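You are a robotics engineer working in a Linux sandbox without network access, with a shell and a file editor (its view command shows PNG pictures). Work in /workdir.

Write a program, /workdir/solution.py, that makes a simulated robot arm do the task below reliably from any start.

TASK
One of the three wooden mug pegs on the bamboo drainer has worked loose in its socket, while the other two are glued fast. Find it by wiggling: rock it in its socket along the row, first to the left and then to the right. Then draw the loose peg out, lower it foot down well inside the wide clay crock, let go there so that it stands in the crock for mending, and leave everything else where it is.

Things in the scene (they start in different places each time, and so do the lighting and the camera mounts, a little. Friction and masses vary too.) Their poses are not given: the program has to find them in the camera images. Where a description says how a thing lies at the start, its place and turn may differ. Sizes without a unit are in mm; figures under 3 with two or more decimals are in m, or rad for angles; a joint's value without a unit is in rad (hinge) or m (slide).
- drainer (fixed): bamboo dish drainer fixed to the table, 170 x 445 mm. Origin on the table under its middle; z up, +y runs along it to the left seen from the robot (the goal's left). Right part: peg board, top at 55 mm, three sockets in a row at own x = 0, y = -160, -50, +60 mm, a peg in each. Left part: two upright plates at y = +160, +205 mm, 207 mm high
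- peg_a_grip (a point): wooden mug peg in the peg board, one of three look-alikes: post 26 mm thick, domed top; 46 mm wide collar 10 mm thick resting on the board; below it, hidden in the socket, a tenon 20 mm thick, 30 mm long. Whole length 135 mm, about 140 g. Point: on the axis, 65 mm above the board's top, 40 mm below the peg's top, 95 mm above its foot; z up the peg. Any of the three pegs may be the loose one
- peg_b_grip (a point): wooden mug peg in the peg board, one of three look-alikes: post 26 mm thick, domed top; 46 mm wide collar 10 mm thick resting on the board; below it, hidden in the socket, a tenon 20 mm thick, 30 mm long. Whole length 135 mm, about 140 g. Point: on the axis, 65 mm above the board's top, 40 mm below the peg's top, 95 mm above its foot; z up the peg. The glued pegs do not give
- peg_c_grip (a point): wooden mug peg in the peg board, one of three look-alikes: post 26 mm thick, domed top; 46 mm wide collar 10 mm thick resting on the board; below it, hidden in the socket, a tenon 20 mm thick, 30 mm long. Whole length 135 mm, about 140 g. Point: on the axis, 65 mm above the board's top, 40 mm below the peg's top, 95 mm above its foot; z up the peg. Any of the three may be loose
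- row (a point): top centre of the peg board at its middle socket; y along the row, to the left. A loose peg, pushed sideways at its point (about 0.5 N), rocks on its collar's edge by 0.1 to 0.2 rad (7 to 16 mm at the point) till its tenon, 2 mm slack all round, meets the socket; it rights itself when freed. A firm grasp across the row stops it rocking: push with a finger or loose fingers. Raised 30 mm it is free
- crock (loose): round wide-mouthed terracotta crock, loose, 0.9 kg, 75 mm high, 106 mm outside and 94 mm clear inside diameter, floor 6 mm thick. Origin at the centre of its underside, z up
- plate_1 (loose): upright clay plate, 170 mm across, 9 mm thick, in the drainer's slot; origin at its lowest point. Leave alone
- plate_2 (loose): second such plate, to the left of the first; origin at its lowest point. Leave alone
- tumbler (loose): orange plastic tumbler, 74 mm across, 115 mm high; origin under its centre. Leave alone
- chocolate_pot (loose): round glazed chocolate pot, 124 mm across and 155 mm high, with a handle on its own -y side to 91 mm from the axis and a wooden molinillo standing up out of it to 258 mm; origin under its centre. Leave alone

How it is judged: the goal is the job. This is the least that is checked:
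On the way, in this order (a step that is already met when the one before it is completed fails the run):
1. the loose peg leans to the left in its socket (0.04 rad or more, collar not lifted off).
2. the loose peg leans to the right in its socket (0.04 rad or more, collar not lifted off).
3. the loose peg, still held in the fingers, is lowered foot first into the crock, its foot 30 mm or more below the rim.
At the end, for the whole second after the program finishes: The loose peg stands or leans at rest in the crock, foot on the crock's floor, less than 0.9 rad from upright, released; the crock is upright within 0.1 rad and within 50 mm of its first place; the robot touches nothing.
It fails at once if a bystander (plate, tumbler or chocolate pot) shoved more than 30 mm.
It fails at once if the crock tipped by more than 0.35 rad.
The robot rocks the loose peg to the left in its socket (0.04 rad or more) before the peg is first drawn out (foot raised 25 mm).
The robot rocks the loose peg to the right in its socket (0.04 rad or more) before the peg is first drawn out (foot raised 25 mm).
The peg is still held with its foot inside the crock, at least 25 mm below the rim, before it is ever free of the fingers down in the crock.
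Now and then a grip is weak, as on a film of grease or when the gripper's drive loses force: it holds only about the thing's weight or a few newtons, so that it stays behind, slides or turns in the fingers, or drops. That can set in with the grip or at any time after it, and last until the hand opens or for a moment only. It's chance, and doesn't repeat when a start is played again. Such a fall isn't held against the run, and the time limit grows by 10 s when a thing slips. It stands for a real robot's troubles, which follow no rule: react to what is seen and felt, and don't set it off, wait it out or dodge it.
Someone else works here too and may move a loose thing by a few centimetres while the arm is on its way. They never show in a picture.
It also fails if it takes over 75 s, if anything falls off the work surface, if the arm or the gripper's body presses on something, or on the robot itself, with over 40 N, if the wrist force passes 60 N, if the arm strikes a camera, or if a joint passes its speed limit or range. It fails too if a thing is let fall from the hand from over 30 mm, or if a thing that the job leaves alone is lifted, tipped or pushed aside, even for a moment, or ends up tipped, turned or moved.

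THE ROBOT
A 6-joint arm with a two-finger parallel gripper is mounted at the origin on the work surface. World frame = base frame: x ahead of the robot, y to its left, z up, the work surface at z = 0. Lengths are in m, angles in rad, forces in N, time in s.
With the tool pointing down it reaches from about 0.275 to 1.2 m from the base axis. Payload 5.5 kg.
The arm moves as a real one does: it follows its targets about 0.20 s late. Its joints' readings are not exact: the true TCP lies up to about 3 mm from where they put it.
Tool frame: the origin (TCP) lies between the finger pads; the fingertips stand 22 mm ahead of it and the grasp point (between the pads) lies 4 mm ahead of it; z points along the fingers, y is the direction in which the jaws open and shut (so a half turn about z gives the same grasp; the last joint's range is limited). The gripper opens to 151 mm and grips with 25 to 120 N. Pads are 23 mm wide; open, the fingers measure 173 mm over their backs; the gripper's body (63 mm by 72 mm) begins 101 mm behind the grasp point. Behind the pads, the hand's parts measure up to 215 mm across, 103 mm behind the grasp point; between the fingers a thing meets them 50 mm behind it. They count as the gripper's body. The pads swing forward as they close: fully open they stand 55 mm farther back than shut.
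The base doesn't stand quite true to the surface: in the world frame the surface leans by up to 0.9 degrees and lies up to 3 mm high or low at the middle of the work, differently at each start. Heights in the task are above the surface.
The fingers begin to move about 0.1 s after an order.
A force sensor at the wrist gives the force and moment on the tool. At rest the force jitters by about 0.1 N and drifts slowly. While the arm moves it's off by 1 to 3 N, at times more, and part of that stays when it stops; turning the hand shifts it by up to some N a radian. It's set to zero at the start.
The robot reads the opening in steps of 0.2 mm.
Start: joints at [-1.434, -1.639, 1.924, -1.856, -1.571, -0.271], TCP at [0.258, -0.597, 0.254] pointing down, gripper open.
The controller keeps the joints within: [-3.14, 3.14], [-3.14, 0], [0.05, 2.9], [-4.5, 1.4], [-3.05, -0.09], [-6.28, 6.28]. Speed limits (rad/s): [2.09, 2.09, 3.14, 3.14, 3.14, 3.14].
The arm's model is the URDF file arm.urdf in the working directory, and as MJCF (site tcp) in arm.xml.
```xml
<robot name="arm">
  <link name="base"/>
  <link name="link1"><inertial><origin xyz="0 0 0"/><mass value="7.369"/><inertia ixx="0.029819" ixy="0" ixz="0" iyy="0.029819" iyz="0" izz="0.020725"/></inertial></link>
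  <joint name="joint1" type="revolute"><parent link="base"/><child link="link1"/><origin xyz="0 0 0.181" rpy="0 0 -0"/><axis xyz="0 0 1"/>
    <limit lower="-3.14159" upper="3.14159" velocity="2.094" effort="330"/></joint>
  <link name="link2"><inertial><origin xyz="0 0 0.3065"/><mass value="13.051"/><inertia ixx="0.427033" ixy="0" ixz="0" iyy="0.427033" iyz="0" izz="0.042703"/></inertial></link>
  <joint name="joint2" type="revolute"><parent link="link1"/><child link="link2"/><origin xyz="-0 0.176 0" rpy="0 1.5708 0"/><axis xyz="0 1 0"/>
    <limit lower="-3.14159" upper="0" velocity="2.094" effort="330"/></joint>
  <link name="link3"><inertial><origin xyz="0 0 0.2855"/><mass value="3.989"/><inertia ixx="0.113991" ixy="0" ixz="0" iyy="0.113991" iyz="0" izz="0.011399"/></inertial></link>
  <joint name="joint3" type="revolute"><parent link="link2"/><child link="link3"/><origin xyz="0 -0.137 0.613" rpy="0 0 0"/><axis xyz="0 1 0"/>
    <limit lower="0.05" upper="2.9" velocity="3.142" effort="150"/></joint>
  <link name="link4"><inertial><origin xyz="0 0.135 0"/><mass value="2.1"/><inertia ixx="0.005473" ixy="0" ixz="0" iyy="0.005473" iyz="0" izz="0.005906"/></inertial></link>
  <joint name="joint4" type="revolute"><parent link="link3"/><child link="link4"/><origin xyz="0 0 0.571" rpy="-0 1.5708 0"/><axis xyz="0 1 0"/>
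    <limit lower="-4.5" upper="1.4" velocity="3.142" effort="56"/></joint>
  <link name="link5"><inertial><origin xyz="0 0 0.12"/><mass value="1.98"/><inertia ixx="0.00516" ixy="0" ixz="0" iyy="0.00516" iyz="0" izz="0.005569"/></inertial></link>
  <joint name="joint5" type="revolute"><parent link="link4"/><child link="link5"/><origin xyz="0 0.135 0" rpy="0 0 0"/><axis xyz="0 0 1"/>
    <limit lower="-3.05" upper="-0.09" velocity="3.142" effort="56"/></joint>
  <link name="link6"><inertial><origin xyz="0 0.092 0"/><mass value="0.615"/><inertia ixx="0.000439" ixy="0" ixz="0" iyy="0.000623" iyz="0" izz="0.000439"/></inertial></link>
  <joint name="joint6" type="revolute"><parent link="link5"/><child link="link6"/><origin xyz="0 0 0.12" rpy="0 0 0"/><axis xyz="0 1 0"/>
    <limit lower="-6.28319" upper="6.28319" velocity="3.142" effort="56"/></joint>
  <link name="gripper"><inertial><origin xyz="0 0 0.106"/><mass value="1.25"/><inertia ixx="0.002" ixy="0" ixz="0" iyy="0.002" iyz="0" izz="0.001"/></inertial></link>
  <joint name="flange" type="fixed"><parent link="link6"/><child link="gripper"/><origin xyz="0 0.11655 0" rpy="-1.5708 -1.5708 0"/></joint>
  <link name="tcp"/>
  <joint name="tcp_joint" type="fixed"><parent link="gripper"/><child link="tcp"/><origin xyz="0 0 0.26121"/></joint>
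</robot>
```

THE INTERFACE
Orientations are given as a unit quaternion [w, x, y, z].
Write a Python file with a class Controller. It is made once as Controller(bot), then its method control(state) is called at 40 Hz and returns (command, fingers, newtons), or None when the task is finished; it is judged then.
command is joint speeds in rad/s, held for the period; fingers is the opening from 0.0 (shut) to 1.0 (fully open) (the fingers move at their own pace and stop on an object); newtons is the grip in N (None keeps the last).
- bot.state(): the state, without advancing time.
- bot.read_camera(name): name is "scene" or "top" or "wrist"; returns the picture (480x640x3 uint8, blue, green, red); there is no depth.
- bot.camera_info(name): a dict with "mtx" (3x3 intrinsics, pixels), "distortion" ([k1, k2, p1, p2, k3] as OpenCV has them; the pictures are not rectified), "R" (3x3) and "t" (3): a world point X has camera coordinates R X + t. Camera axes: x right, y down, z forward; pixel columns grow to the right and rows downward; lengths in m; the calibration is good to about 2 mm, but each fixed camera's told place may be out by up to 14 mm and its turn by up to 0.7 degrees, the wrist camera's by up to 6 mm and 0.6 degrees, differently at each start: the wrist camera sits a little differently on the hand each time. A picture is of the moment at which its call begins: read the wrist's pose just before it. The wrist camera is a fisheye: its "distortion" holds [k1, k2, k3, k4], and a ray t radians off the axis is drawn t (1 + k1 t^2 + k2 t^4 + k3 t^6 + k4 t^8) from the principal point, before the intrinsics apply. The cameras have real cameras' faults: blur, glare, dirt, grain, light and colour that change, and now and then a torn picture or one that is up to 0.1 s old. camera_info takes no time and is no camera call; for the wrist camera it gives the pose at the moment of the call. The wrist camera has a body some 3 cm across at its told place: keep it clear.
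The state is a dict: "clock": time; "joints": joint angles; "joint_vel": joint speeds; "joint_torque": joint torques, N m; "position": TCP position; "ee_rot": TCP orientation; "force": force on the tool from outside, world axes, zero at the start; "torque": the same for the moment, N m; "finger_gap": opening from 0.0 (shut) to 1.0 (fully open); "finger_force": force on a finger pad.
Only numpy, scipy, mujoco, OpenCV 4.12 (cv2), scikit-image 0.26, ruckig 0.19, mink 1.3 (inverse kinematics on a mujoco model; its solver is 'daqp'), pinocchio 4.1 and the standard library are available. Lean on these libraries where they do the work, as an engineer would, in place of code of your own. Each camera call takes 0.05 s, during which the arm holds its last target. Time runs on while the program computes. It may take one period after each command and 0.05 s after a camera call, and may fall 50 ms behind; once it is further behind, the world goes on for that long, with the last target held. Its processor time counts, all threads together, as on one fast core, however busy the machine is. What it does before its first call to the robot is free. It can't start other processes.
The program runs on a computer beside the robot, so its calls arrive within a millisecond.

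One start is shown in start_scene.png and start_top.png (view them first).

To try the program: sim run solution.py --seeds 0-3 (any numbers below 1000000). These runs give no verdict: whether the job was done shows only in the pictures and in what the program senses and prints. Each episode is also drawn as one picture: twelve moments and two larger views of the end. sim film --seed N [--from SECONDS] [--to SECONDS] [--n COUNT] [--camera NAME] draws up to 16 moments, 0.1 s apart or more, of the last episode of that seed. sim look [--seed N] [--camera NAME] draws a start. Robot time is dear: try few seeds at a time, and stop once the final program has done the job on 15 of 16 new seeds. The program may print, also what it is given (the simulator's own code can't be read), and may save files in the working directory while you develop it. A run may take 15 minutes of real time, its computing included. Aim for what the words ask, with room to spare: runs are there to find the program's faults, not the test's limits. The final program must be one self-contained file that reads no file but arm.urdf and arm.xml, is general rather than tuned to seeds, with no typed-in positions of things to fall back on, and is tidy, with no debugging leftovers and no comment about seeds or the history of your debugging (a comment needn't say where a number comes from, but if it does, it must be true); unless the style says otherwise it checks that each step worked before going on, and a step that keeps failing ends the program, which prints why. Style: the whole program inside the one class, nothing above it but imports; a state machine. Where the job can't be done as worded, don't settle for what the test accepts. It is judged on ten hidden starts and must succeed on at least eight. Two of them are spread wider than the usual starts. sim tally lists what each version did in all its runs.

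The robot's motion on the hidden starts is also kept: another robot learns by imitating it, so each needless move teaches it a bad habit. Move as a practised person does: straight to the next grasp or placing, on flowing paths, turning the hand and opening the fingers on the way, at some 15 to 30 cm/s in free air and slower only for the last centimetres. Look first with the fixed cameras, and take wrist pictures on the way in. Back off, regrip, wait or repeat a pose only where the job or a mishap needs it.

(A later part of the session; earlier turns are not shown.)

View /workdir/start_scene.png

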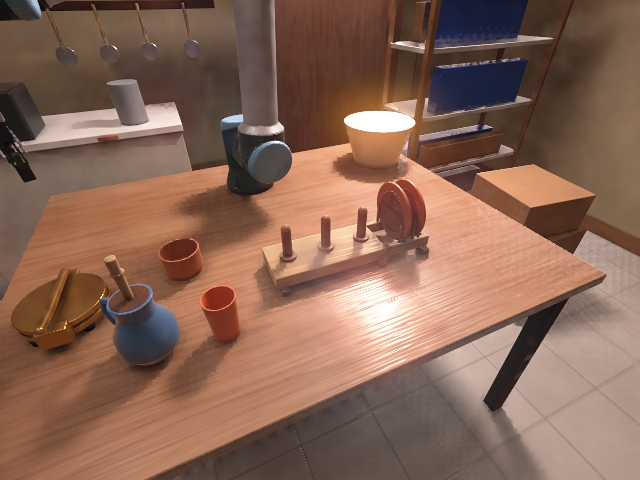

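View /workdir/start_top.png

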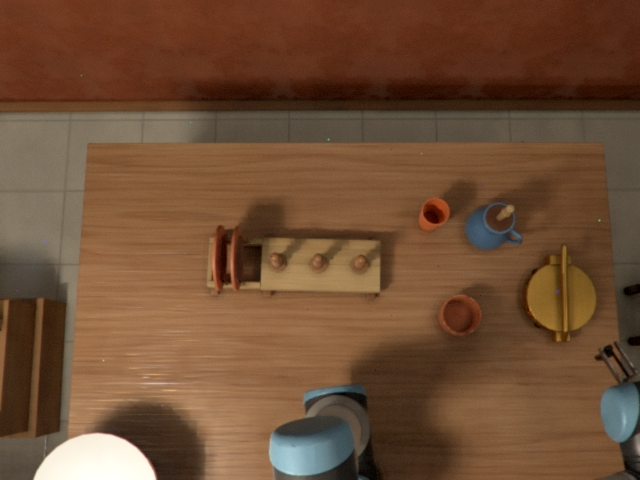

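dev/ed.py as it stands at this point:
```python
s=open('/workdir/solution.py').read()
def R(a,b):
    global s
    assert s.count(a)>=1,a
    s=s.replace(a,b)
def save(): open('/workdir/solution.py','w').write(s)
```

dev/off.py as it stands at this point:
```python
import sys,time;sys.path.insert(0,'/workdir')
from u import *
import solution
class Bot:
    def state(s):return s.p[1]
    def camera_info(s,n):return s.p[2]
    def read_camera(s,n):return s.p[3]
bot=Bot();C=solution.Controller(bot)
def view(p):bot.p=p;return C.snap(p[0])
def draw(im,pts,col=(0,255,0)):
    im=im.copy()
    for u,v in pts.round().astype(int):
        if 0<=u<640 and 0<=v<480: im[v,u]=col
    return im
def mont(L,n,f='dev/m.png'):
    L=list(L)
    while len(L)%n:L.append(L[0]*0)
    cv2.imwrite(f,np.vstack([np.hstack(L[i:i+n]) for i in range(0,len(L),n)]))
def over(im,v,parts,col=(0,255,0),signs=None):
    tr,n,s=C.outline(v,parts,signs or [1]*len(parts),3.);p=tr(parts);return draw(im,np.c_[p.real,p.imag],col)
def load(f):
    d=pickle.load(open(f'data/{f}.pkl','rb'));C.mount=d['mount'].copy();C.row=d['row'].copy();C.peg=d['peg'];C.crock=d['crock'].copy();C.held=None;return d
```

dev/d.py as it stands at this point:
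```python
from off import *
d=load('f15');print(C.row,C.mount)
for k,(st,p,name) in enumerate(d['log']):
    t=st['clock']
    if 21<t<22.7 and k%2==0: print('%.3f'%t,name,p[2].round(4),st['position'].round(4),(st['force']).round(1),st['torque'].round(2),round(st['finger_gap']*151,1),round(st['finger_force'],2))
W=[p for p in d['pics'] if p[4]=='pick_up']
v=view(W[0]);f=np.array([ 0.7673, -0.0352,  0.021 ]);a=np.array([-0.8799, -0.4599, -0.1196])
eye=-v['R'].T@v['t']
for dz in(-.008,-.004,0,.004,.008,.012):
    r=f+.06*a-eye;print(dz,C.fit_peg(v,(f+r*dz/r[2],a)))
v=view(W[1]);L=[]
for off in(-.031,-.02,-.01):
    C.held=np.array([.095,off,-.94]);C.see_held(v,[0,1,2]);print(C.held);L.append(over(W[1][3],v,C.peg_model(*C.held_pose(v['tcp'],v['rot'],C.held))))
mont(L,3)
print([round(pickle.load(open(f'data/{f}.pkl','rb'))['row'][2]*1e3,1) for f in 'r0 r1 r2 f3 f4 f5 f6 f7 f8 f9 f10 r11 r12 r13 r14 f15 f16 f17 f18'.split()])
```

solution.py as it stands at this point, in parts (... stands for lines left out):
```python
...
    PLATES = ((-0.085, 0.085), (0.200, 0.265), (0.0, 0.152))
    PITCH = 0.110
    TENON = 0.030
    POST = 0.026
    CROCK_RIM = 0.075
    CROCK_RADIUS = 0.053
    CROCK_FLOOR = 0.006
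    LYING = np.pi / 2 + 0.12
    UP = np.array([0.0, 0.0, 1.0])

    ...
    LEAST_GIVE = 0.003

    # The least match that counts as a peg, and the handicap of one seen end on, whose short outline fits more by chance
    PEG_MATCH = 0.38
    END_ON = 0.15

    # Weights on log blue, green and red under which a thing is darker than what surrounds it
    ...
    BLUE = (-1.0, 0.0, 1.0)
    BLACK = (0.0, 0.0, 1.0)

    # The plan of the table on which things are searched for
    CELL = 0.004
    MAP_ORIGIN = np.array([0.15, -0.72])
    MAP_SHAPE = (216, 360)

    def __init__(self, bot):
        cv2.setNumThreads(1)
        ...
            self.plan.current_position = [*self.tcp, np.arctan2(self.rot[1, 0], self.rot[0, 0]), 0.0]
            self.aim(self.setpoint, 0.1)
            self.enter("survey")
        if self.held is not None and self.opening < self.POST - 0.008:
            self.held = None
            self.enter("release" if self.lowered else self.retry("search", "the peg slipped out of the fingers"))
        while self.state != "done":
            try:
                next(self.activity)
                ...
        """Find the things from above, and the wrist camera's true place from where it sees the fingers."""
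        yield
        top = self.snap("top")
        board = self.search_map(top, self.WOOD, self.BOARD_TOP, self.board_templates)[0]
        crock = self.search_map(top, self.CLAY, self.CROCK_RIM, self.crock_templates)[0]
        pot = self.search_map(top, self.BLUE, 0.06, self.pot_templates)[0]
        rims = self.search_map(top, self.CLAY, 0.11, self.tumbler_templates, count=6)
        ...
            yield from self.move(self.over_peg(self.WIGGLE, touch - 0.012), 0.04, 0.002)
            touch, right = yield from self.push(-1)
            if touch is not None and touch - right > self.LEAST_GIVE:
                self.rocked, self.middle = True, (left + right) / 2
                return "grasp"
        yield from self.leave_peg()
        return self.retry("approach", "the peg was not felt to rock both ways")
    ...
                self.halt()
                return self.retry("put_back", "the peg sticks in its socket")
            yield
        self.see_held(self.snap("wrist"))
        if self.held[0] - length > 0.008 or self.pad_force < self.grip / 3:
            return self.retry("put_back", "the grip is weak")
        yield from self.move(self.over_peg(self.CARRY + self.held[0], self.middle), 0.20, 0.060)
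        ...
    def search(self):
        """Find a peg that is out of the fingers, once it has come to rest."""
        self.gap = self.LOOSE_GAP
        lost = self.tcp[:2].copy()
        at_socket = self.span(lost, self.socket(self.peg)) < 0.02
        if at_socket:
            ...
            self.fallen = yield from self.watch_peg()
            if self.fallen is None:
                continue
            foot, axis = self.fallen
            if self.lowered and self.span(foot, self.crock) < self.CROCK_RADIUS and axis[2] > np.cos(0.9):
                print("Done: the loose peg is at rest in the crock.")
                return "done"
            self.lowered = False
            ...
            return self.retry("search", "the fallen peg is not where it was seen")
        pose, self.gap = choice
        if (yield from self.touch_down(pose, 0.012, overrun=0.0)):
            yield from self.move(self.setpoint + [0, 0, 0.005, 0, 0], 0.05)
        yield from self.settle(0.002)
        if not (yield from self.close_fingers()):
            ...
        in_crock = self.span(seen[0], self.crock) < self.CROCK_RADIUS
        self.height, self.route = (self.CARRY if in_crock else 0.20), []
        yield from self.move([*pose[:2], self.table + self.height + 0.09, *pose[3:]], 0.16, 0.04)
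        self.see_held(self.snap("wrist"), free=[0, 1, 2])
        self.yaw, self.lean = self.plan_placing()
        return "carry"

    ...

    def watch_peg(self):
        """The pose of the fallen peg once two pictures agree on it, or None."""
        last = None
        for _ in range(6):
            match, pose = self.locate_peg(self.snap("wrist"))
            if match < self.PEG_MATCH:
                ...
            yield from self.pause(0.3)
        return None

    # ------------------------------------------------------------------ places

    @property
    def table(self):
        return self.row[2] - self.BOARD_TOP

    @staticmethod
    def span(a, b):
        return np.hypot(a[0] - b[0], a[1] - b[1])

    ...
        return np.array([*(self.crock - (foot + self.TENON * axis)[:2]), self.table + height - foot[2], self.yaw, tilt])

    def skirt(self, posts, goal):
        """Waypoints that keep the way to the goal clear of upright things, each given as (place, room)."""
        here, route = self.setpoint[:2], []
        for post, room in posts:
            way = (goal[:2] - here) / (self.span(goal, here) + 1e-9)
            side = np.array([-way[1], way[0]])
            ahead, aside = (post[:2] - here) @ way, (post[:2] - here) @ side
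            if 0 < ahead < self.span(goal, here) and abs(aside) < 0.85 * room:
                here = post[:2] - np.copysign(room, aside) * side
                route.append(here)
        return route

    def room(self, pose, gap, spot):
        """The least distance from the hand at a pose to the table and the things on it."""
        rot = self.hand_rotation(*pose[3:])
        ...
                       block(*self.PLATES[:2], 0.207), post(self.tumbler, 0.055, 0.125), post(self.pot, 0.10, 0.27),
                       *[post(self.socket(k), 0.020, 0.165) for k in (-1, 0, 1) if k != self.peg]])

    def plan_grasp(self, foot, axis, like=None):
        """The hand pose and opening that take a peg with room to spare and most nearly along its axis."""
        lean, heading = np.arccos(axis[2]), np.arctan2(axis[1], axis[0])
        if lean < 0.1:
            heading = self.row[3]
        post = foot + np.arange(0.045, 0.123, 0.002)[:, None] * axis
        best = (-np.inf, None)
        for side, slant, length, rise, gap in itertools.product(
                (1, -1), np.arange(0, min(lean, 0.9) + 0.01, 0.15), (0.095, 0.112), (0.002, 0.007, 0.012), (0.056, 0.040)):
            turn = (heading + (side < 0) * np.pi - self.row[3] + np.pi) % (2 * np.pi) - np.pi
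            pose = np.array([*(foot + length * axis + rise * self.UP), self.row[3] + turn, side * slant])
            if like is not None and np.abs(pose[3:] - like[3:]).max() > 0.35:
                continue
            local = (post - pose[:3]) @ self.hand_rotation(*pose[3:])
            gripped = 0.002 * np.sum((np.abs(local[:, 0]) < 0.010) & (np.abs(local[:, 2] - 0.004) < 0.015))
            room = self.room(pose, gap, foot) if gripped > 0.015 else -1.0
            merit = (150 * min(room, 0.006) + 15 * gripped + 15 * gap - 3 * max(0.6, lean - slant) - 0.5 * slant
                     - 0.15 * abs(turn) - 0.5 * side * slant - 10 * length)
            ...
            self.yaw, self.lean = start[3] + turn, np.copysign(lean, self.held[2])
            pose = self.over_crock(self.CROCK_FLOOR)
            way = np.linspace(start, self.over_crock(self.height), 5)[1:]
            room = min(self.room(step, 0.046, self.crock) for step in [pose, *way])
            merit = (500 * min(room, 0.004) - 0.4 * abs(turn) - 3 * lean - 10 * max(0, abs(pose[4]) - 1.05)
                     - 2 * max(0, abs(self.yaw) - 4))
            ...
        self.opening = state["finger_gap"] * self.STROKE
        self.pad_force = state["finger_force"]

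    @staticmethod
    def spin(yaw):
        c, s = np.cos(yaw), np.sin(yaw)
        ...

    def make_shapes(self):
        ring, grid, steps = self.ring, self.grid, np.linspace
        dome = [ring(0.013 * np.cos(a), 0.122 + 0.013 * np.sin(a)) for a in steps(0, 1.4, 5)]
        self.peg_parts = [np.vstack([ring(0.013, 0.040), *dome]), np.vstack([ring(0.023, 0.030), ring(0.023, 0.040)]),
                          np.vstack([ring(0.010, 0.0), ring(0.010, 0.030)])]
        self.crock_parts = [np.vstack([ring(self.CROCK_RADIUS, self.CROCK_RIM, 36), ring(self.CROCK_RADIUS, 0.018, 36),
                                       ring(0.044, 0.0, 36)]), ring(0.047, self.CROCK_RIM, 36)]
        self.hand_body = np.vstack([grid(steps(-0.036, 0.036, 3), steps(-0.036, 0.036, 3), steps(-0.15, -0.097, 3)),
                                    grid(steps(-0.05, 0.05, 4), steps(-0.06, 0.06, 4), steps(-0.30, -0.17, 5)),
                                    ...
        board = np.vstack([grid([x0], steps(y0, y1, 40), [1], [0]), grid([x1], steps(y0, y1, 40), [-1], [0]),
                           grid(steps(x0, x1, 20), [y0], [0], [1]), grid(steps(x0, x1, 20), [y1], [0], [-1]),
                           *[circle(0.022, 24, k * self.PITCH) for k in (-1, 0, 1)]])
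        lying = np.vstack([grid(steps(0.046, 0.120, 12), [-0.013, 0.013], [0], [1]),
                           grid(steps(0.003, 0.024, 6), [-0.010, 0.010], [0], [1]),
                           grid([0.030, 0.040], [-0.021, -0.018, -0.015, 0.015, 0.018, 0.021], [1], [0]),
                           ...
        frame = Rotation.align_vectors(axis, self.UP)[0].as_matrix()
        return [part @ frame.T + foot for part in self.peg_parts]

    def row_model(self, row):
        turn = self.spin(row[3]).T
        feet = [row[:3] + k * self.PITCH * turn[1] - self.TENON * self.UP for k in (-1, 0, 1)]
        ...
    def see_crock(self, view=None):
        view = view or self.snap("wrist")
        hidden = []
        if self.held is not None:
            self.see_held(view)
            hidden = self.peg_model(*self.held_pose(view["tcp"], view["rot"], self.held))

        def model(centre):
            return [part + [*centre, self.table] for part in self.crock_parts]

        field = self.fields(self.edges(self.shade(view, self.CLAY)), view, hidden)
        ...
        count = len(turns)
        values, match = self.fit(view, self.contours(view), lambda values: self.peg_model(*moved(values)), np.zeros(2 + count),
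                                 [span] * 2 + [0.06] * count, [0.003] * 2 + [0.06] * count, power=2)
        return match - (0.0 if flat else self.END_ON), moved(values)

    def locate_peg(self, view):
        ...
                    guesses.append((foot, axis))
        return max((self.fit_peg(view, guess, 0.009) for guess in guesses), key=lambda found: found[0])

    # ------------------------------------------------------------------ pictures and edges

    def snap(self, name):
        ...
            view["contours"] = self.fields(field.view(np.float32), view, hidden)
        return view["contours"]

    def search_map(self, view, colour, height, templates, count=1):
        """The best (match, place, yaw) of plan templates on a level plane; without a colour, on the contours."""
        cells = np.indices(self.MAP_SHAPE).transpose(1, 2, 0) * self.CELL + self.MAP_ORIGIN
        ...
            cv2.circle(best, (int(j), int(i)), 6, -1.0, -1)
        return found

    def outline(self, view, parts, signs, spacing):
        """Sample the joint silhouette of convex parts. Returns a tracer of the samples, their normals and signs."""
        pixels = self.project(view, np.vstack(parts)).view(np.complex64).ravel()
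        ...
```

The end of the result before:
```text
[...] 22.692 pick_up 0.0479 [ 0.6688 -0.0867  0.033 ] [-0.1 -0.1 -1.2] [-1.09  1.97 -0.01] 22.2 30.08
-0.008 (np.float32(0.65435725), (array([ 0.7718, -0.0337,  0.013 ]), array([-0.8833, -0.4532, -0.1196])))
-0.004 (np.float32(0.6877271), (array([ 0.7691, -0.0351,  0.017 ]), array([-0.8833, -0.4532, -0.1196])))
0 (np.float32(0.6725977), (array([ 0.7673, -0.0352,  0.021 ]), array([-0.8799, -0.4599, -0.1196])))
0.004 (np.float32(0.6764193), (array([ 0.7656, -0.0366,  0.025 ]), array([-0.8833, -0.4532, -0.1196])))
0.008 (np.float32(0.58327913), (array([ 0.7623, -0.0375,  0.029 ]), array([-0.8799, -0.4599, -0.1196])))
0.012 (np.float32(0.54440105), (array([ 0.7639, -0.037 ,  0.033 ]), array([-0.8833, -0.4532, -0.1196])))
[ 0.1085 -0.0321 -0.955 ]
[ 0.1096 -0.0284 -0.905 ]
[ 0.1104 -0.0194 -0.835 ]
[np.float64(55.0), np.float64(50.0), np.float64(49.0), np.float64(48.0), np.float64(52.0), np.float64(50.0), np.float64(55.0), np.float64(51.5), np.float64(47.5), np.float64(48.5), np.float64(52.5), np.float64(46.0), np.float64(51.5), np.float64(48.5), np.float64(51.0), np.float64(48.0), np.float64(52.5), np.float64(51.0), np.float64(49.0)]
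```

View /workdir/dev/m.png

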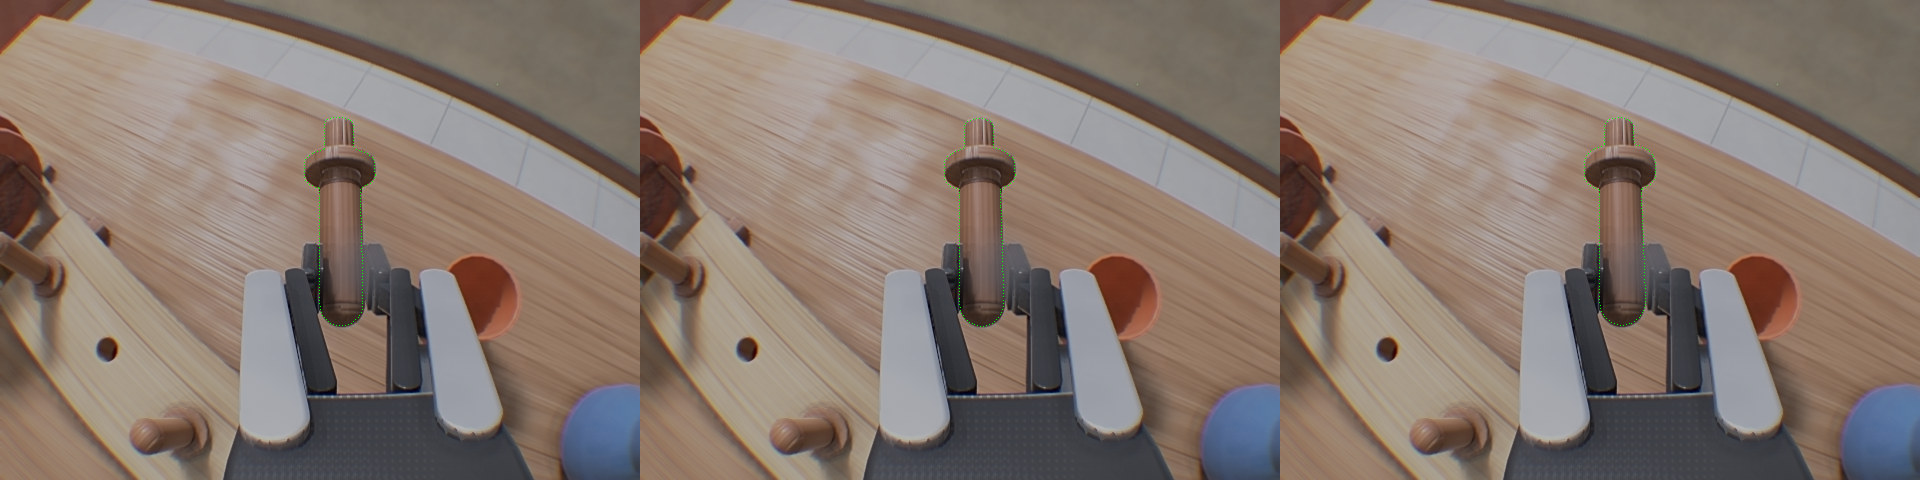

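```bash
cd /workdir/dev; python - <<'E'
import ed
from ed import R,save
def between(a,b,new):
    i=ed.s.index(a);j=ed.s.index(b,i);ed.s=ed.s[:i]+new+ed.s[j:]
R('''    # The plan of the table on which things are searched for
    CELL = 0.004
    MAP_ORIGIN = np.array([0.15, -0.72])
    MAP_SHAPE = (216, 360)
''','''    # Plans on which things are searched for: of the whole table, and of what lies under the hand
    CELL = 0.004
    TABLE_PLAN = (216, 360)
    TABLE_CENTRE = (0.58, 0.0)
    HAND_PLAN = (144, 180)
    PEG_PLANE = 0.025
''')
R("PEG_MATCH = 0.38","PEG_MATCH = 0.40");R("END_ON = 0.15","END_ON = 0.20")
R("self.search_map(top, self.","self.search_table(top, self.")
between("    def room(self","    def plan_grasp",'''    def clearance(self, points, bystanders=True, hollow=True):
        """Each point's distance from the things on the table, negative inside one."""
        x, y, _ = ((points - self.row[:3]) @ self.spin(self.row[3])).T
        z = points[:, 2] - self.table

        def block(xs, ys, top):
            return np.max([xs[0] - x, x - xs[1], ys[0] - y, y - ys[1], z - top], axis=0)

        def post(centre, radius, top):
            return np.maximum(self.span(points.T, centre) - radius, z - top)

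        crock = post(self.crock, self.CROCK_RADIUS, self.CROCK_RIM)
        if hollow:
            crock = np.maximum(crock, self.CROCK_INSIDE - self.span(points.T, self.crock))
        things = [crock, block(self.BOARD[0], (self.BOARD[1][0], self.PLATES[1][1]), self.BOARD_TOP),
                  *[post(self.socket(k), self.POST / 2, 0.160) for k in (-1, 0, 1) if k != self.peg]]
        if bystanders:
            things += [block(*self.PLATES[:2], 0.207), post(self.tumbler, 0.045, 0.115), post(self.pot, 0.095, 0.260)]
        return np.min(things, axis=0)

    def room(self, pose, gap):
        """The least distance from the hand at a pose to anything, less a margin for the parts behind the fingers."""
        rot = self.hand_rotation(*pose[3:])
        if np.linalg.norm((pose[:3] - self.WRIST_BACK * rot[:, 2])[:2]) < 0.30:
            return -1.0
        fingers, links = self.hand_parts(gap)
        fingers = np.vstack(fingers + self.hand_parts(self.POST)[0]) @ rot.T + pose[:3]
        body = np.vstack([*links, self.hand_body]) @ rot.T + pose[:3]
        unsurveyed = np.maximum(body[:, 1] - min(self.crock[1], pose[1]) + 0.12, body[:, 2] - self.table - 0.12)
        return min(self.clearance(fingers).min(), fingers[:, 2].min() - self.table, unsurveyed.min(),
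                   self.clearance(body, hollow=False).min() - 0.008, body[:, 2].min() - self.table - 0.008)

''')
R("self.room(pose, gap, foot)","self.room(pose, gap)");R("self.room(step, 0.046, self.crock)","self.room(step, 0.046)")
R("    CROCK_FLOOR = 0.006\n","    CROCK_INSIDE = 0.047\n    CROCK_FLOOR = 0.006\n");R("ring(0.047, self.CROCK_RIM, 36)","ring(self.CROCK_INSIDE, self.CROCK_RIM, 36)")
between("        lean, heading = np.arccos(axis[2])","            if like is not None",'''        lean, heading = np.arccos(axis[2]), np.arctan2(axis[1], axis[0])
        ways = [(heading, 1), (heading + np.pi, -1)] if lean > 0.16 else [(self.row[3] + a, 0) for a in (0, -0.8, 0.8, 1.6)]
        post = foot + np.arange(0.045, 0.123, 0.002)[:, None] * axis
        best = (-np.inf, None)
        for (yaw, side), slant, length, rise, gap in itertools.product(
                ways, np.arange(0, min(lean, 0.91), 0.15), (0.095, 0.112), (0.002, 0.007, 0.012), (0.056, 0.040)):
            turn = (yaw - self.row[3] + np.pi) % (2 * np.pi) - np.pi
            pose = np.array([*(foot + length * axis + rise * self.UP), self.row[3] + turn, side * slant])
''')
R("np.arange(0, min(lean, 0.91), 0.15)","np.arange(0, min(lean + 0.01, 0.91), 0.15)")
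R('''            side = np.array([-way[1], way[0]])
''','''            side = np.array([-way[1], way[0]]) * np.copysign(1, -way[1])
''')
R("here = post[:2] - np.copysign(room, aside) * side","here = post[:2] - np.copysign(room, aside + 0.035) * side")
R('''each given as (place, room)."""''','''given as (place, room), by choice on the robot's side."""''')
between("        lying = np.vstack(","    @staticmethod\n    def weigh",'''        self.board_templates = self.templates(board, self.TABLE_PLAN, np.arange(-0.8, 0.81, 0.04))
        self.crock_templates = self.templates(circle(self.CROCK_RADIUS, 64), self.TABLE_PLAN)
        self.pot_templates = self.templates(circle(0.062, 64), self.TABLE_PLAN)
        self.tumbler_templates = self.templates(circle(0.037, 64), self.TABLE_PLAN)

        # The peg from above at several leans, each with the length from its foot to its dome's centre as seen on the plan
        above = {"R": np.diag([1, -1, -1]), "t": np.array([-0.04, 0, 0.49]), "distortion": np.zeros(5),
                 "mtx": np.diag([490 - 1000 * self.PEG_PLANE] * 2 + [1])}
        self.peg_templates = []
        for lean, count in ((self.LYING, 72), (0.85, 60), (0.62, 48), (0.40, 32), (0.20, 16), (0.0, 1)):
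            foot, axis = self.resting(np.zeros(3), 0.0, lean)
            parts = self.peg_model(foot, axis)
            trace, normals, _ = self.outline(above, parts, [1] * 3, 4.0)
            start, end = self.project(above, np.array([foot, foot + self.DOME * axis]))[:, 0]
            edges = np.c_[(trace(parts) - start) / 1000, normals].conj().astype(complex).view(float)
            yaws = steps(-np.pi, np.pi, count, endpoint=False)
            self.peg_templates.append(((end - start) / 1000, self.templates(edges, self.HAND_PLAN, yaws, power=2)))

    def templates(self, edges, shape, yaws=(0.0,), power=1):
        """Spectra of a plan outline (x, y, normal) at each yaw. Power 2 ignores which side of an edge is darker."""
        spectra = {}
        for yaw in yaws:
            points, normals = (edges.view(complex) * np.exp(1j * yaw)).T
            image = np.zeros(shape, np.complex64)
            cells = np.round([points.real / self.CELL, points.imag / self.CELL]).astype(int)
            np.add.at(image, tuple(cells), self.weigh(normals, power))
            spectra[yaw] = fft.fft2(image).conj()
        return spectra

''')
R("    POST = 0.026\n","    POST = 0.026\n    DOME = 0.122\n");R("0.122 + 0.013 * np.sin(a)) for","self.DOME + 0.013 * np.sin(a)) for")
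R('''    def row_model(self, row):''','''    def resting(self, ground, heading, lean):
        """The pose of a peg that stands, leans or lies with its foot over a point on the ground."""
        rise = 0.028 if lean == self.LYING else 0.010 * np.sin(lean)
        return ground + rise * self.UP, self.spin(heading) @ [np.sin(lean), 0, np.cos(lean)]

    def row_model(self, row):''')
between("        return match - (0.0 if flat","    # ------------------------------------------------------------------ pictures",'''        foot, axis = moved(values)
        ray = foot + 0.065 * axis + view["R"].T @ view["t"]
        return match - self.END_ON * (1 - np.linalg.norm(np.cross(axis, ray)) / np.linalg.norm(ray)), (foot, axis)

    def locate_peg(self, view):
        """The best match, with its pose, among the ways a peg can be at rest in a wrist picture."""
        self.see_crock(view)
        eye = -view["R"].T @ view["t"]
        found = [self.fit_peg(view, self.seated(self.peg))]
        for level in (self.table, self.row[2]):
            cells, pixels = self.plan_pixels(view, self.HAND_PLAN, view["tcp"][:2] + (0.04, 0), level + self.PEG_PLANE)
            x_way = np.gradient(pixels.view(np.complex64)[..., 0], axis=0)
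            field = cv2.remap(self.contours(view)[0], pixels, None, cv2.INTER_LINEAR).view(np.complex64)[..., 0]
            field = field.conj() * (x_way / np.abs(x_way)) ** 2
            for length, templates in self.peg_templates:
                for _, place, yaw in self.best_matches(field, cells, templates, 5):
                    ends = np.array([*place, level + self.PEG_PLANE]) + np.outer((0, length), self.spin(yaw)[:, 0])
                    for guess in self.lift_peg(eye, ends, level):
                        if self.could_rest(*guess, slack=0.025):
                            found.append(self.fit_peg(view, guess, 0.009))
        return max([found[0]] + [fit for fit in found[1:] if self.could_rest(*fit[1], slack=0.010)], key=lambda fit: fit[0])

    def lift_peg(self, eye, ends, level):
        """The poses, lying or with the foot on a level, of a peg whose foot and dome are seen in line with two points."""
        rays = (ends - eye) / np.linalg.norm(ends - eye, axis=1, keepdims=True)
        foot = eye + rays[0] * (level + 0.005 - eye[2]) / rays[0, 2]
        nearest = eye + rays[1] * ((foot - eye) @ rays[1])
        dome = nearest - rays[1] * np.sqrt(max(self.DOME ** 2 - np.sum((nearest - foot) ** 2), 0.0))
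        axis = (dome - foot) / np.linalg.norm(dome - foot)
        poses = [(foot, axis)] if axis[2] > 0.3 else []
        if self.span(*ends) > 0.11:
            heading = np.arctan2(*(ends[1] - ends[0])[1::-1])
            poses.append(self.resting(np.array([*ends[0, :2], level]), heading, self.LYING))
        return poses

    def could_rest(self, foot, axis, slack):
        """Whether a peg could stay at a pose: on the right level, through nothing, and propped if it leans."""
        flat = axis[2] < 0.1
        bearing = foot + 0.065 * axis if flat else foot
        over_board = self.clearance(np.array([[*bearing[:2], self.table + 0.03]]), bystanders=False)[0] < -0.004
        if over_board != (foot[2] > self.row[2] - 0.005) or bearing[1] < self.crock[1] - 0.15:
            return False
        free = self.clearance(foot + np.linspace(0.04, self.DOME, 20)[:, None] * axis, bystanders=False).min() - 0.011
        return free > -slack and (flat or axis[2] > np.cos(0.16) or free < slack)

''')
between("    def search_map(","    def outline(",'''    def plan_pixels(self, view, shape, centre, height):
        """The cells of a level plan and where each is in a picture."""
        cells = (np.indices(shape).transpose(1, 2, 0) - np.array(shape) / 2) * self.CELL + centre
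        return cells, self.project(view, np.dstack([cells, np.full(shape, height)]))

    def search_table(self, view, colour, height, templates, count=1):
        cells, pixels = self.plan_pixels(view, self.TABLE_PLAN, self.TABLE_CENTRE, height)
        plan = cv2.remap(self.shade(view, colour), pixels, None, cv2.INTER_LINEAR, borderMode=cv2.BORDER_REPLICATE)
        return self.best_matches(self.edges(plan, 2.0) @ np.complex64([1j, 1]), cells, templates, count)

    @staticmethod
    def best_matches(field, cells, templates, count):
        """The best few (match, place, yaw) of templates on a plan's edge field."""
        spectrum = fft.fft2(field)
        scores = np.array([fft.ifft2(spectrum * template).real for template in templates.values()])
        best, found = scores.max(axis=0), []
        for _ in range(count):
            i, j = np.unravel_index(best.argmax(), best.shape)
            found.append((best[i, j], cells[i, j], list(templates)[scores[:, i, j].argmax()]))
            cv2.circle(best, (int(j), int(i)), 5, -1.0, -1)
        return found

''')
R("        self.see_held(self.snap(\"wrist\"), free=[0, 1, 2])\n","        self.see_held(self.snap(\"wrist\"))\n")
R("self.setpoint + [0, 0, 0.005, 0, 0]","self.setpoint + [0, 0, 0.003, 0, 0]")
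between("        last = None\n        for _ in range(6):","    # ------------------------------------------------------------------ places",'''        last, misses = None, 0
        for _ in range(7):
            match, pose = self.locate_peg(self.snap("wrist"))
            if match < self.PEG_MATCH:
                misses += 1
                if misses == 2:
                    break
            elif last is not None and self.span(pose[0], last[0]) < 0.005 and pose[1] @ last[1] > np.cos(0.1):
                return pose
            else:
                last = pose
            yield from self.pause(0.3)
        return None

''')
between("        lost = self.tcp[:2].copy()","            spot *=",'''        if self.span(self.tcp, self.socket(self.peg)) < 0.02:
            yield from self.move(self.over_peg(self.HOVER), 0.15)
            yield from self.pause(0.4)
            if self.fit_peg(self.snap("wrist"), self.seated(self.peg))[0] > self.PEG_MATCH:
                return "straddle"
        yield from self.move([*self.setpoint[:2], self.table + self.LOOK, *self.setpoint[3:]], 0.2, 0.04)
        for x, y in ((-0.03, 0), (-0.16, -0.04), (0.10, -0.04), (-0.04, -0.17), (-0.04, 0.15)):
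            spot = self.last_place + (x, y)
''')
R('''            foot, axis = self.fallen
''','''            foot, axis = self.fallen
            self.last_place = (foot + 0.065 * axis)[:2]
''')
R('''        if self.held is not None and self.opening < self.POST - 0.008:
            self.held = None
            self.enter("release" if self.lowered else self.retry("search", "the peg slipped out of the fingers"))
''','''        if self.held is not None:
            self.last_place = self.tcp[:2]
            if self.opening < self.POST - 0.008:
                self.held = None
                self.enter("release" if self.lowered else self.retry("search", "the peg slipped out of the fingers"))
''')
R('''                self.rocked, self.middle = True, (left + right) / 2
''','''                self.rocked, self.middle, self.last_place = True, (left + right) / 2, self.tcp[:2]
''')
save()
E
cd ..; cat > dev/d.py <<'E'
from off import *
L=[]
for f in 'f4 f6 f7 f8 f9 f10 f15 f16 f17 f18'.split():
  d=load(f);W=[];last=None
  if int(f[1:])<11: W=[d['pics'][-3]]
  for p in d['pics']:
    if p[0]=='wrist' and p[4]=='search' and(last is None or np.linalg.norm(p[1]['position']-last)>.01): W.append(p);last=p[1]['position']
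  for w in W[:5]:
    v=view(w);t=time.process_time()
    log=[];fp=C.fit_peg
    def rec(*a,**k): r=fp(*a,**k);log.append(r);return r
    C.fit_peg=rec;m,p=C.locate_peg(v);C.fit_peg=fp;n=len(log)
    log=[r for r in log if C.could_rest(*r[1],.01)]
    log.sort(key=lambda r:-r[0]);oth=([r for r in log if np.linalg.norm(r[1][0]+.07*r[1][1]-p[0]-.07*p[1])>.04]+[(0,p)])[0]
    print(f,round(m,2),p,'other',round(oth[0],2),n,round(time.process_time()-t,2))
    o=over(over(w[3],v,C.peg_model(*oth[1]),(0,0,255)),v,C.peg_model(*p))[:300,100:600].copy();cv2.putText(o,'%s %.2f'%(f,m),(5,290),0,.7,(255,255,255));L.append(o)
mont(L,4)
E
export OMP_NUM_THREADS=1 OPENBLAS_NUM_THREADS=1; python dev/d.py
```

View /workdir/dev/m.png

```text
f4 0.67 (array([ 0.4287, -0.2058,  0.002 ]), array([-0.265 , -0.6831,  0.6806])) other 0.29 20 0.71
f6 0.56 (array([0.5046, 0.1698, 0.025 ]), array([0.0075, 0.    , 1.    ])) other 0.18 18 0.42
f7 0.53 (array([ 0.4003, -0.1349,  0.0245]), array([ 0.2898, -0.9496, -0.1195])) other 0.4 25 0.45
f8 0.52 (array([0.4415, 0.248 , 0.0205]), array([ 0.0983, -0.988 , -0.1194])) other 0.27 20 0.34
f9 0.31 (array([ 0.5972, -0.3302, -0.0015]), array([-0.1323,  0.6383,  0.7583])) other 0.3 5 0.45
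f10 0.65 (array([ 0.3591, -0.2447,  0.0025]), array([-0.4637,  0.06  ,  0.8839])) other 0.39 29 0.42
f15 0.37 (array([ 0.523 , -0.1778, -0.002 ]), array([0.4628, 0.0483, 0.8852])) other 0.35 31 0.42
f15 0.32 (array([ 0.512 , -0.0807,  0.021 ]), array([-0.0375, -0.9921, -0.1196])) other 0.27 33 0.43
f15 0.53 (array([ 0.7667, -0.0325,  0.021 ]), array([-0.8799, -0.4599, -0.1196])) other 0.34 11 0.28
f15 0.58 (array([ 0.5662, -0.1627, -0.002 ]), array([0.4325, 0.2729, 0.8593])) other 0.31 30 0.4
f16 0.42 (array([ 0.7459, -0.0335,  0.0255]), array([-0.3784, -0.9179, -0.1196])) other 0.38 17 0.34
f16 0.36 (array([ 0.5811, -0.2512,  0.0025]), array([-0.3921,  0.3363,  0.8562])) other 0.34 32 0.43
f16 0.3 (array([ 0.5462, -0.2788,  0.0025]), array([-0.0776,  0.5688,  0.8188])) other 0.29 23 0.36
f16 0.61 (array([ 0.7433, -0.0318,  0.0255]), array([-0.3606, -0.925 , -0.1197])) other 0.42 13 0.29
f16 0.43 (array([ 0.5784, -0.2513,  0.0025]), array([-0.3143,  0.3801,  0.8699])) other 0.34 28 0.42
f17 0.61 (array([ 0.5444, -0.2768,  0.001 ]), array([-0.0177, -0.4827,  0.8756])) other 0.31 23 0.36
f17 0.42 (array([ 0.5444, -0.2802,  0.001 ]), array([-0.0637, -0.3828,  0.9216])) other 0.39 20 0.42
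f17 0.59 (array([ 0.5448, -0.266 ,  0.001 ]), array([-0.0228, -0.579 ,  0.815 ])) other 0.4 16 0.34
f17 0.65 (array([ 0.5453, -0.2668,  0.001 ]), array([-0.0318, -0.5814,  0.813 ])) other 0.43 33 0.43
f17 0.58 (array([ 0.547 , -0.2766,  0.001 ]), array([-0.1004, -0.3994,  0.9113])) other 0.35 20 0.33
f18 0.67 (array([ 0.3727, -0.2269, -0.001 ]), array([-0.0181, -0.2376,  0.9712])) other 0.23 27 0.38
f18 0.49 (array([ 0.3747, -0.2308, -0.001 ]), array([-0.005 , -0.049 ,  0.9988])) other 0.28 26 0.38
f18 0.47 (array([ 0.3716, -0.2347, -0.001 ]), array([ 0.0508, -0.0251,  0.9984])) other 0.34 37 0.46
f18 0.53 (array([ 0.3741, -0.2375, -0.001 ]), array([-0.0222,  0.0137,  0.9997])) other 0.29 25 0.38
f18 0.34 (array([ 0.3798, -0.3051, -0.001 ]), array([-0.1941, -0.4362,  0.8786])) other 0.29 20 0.35
```

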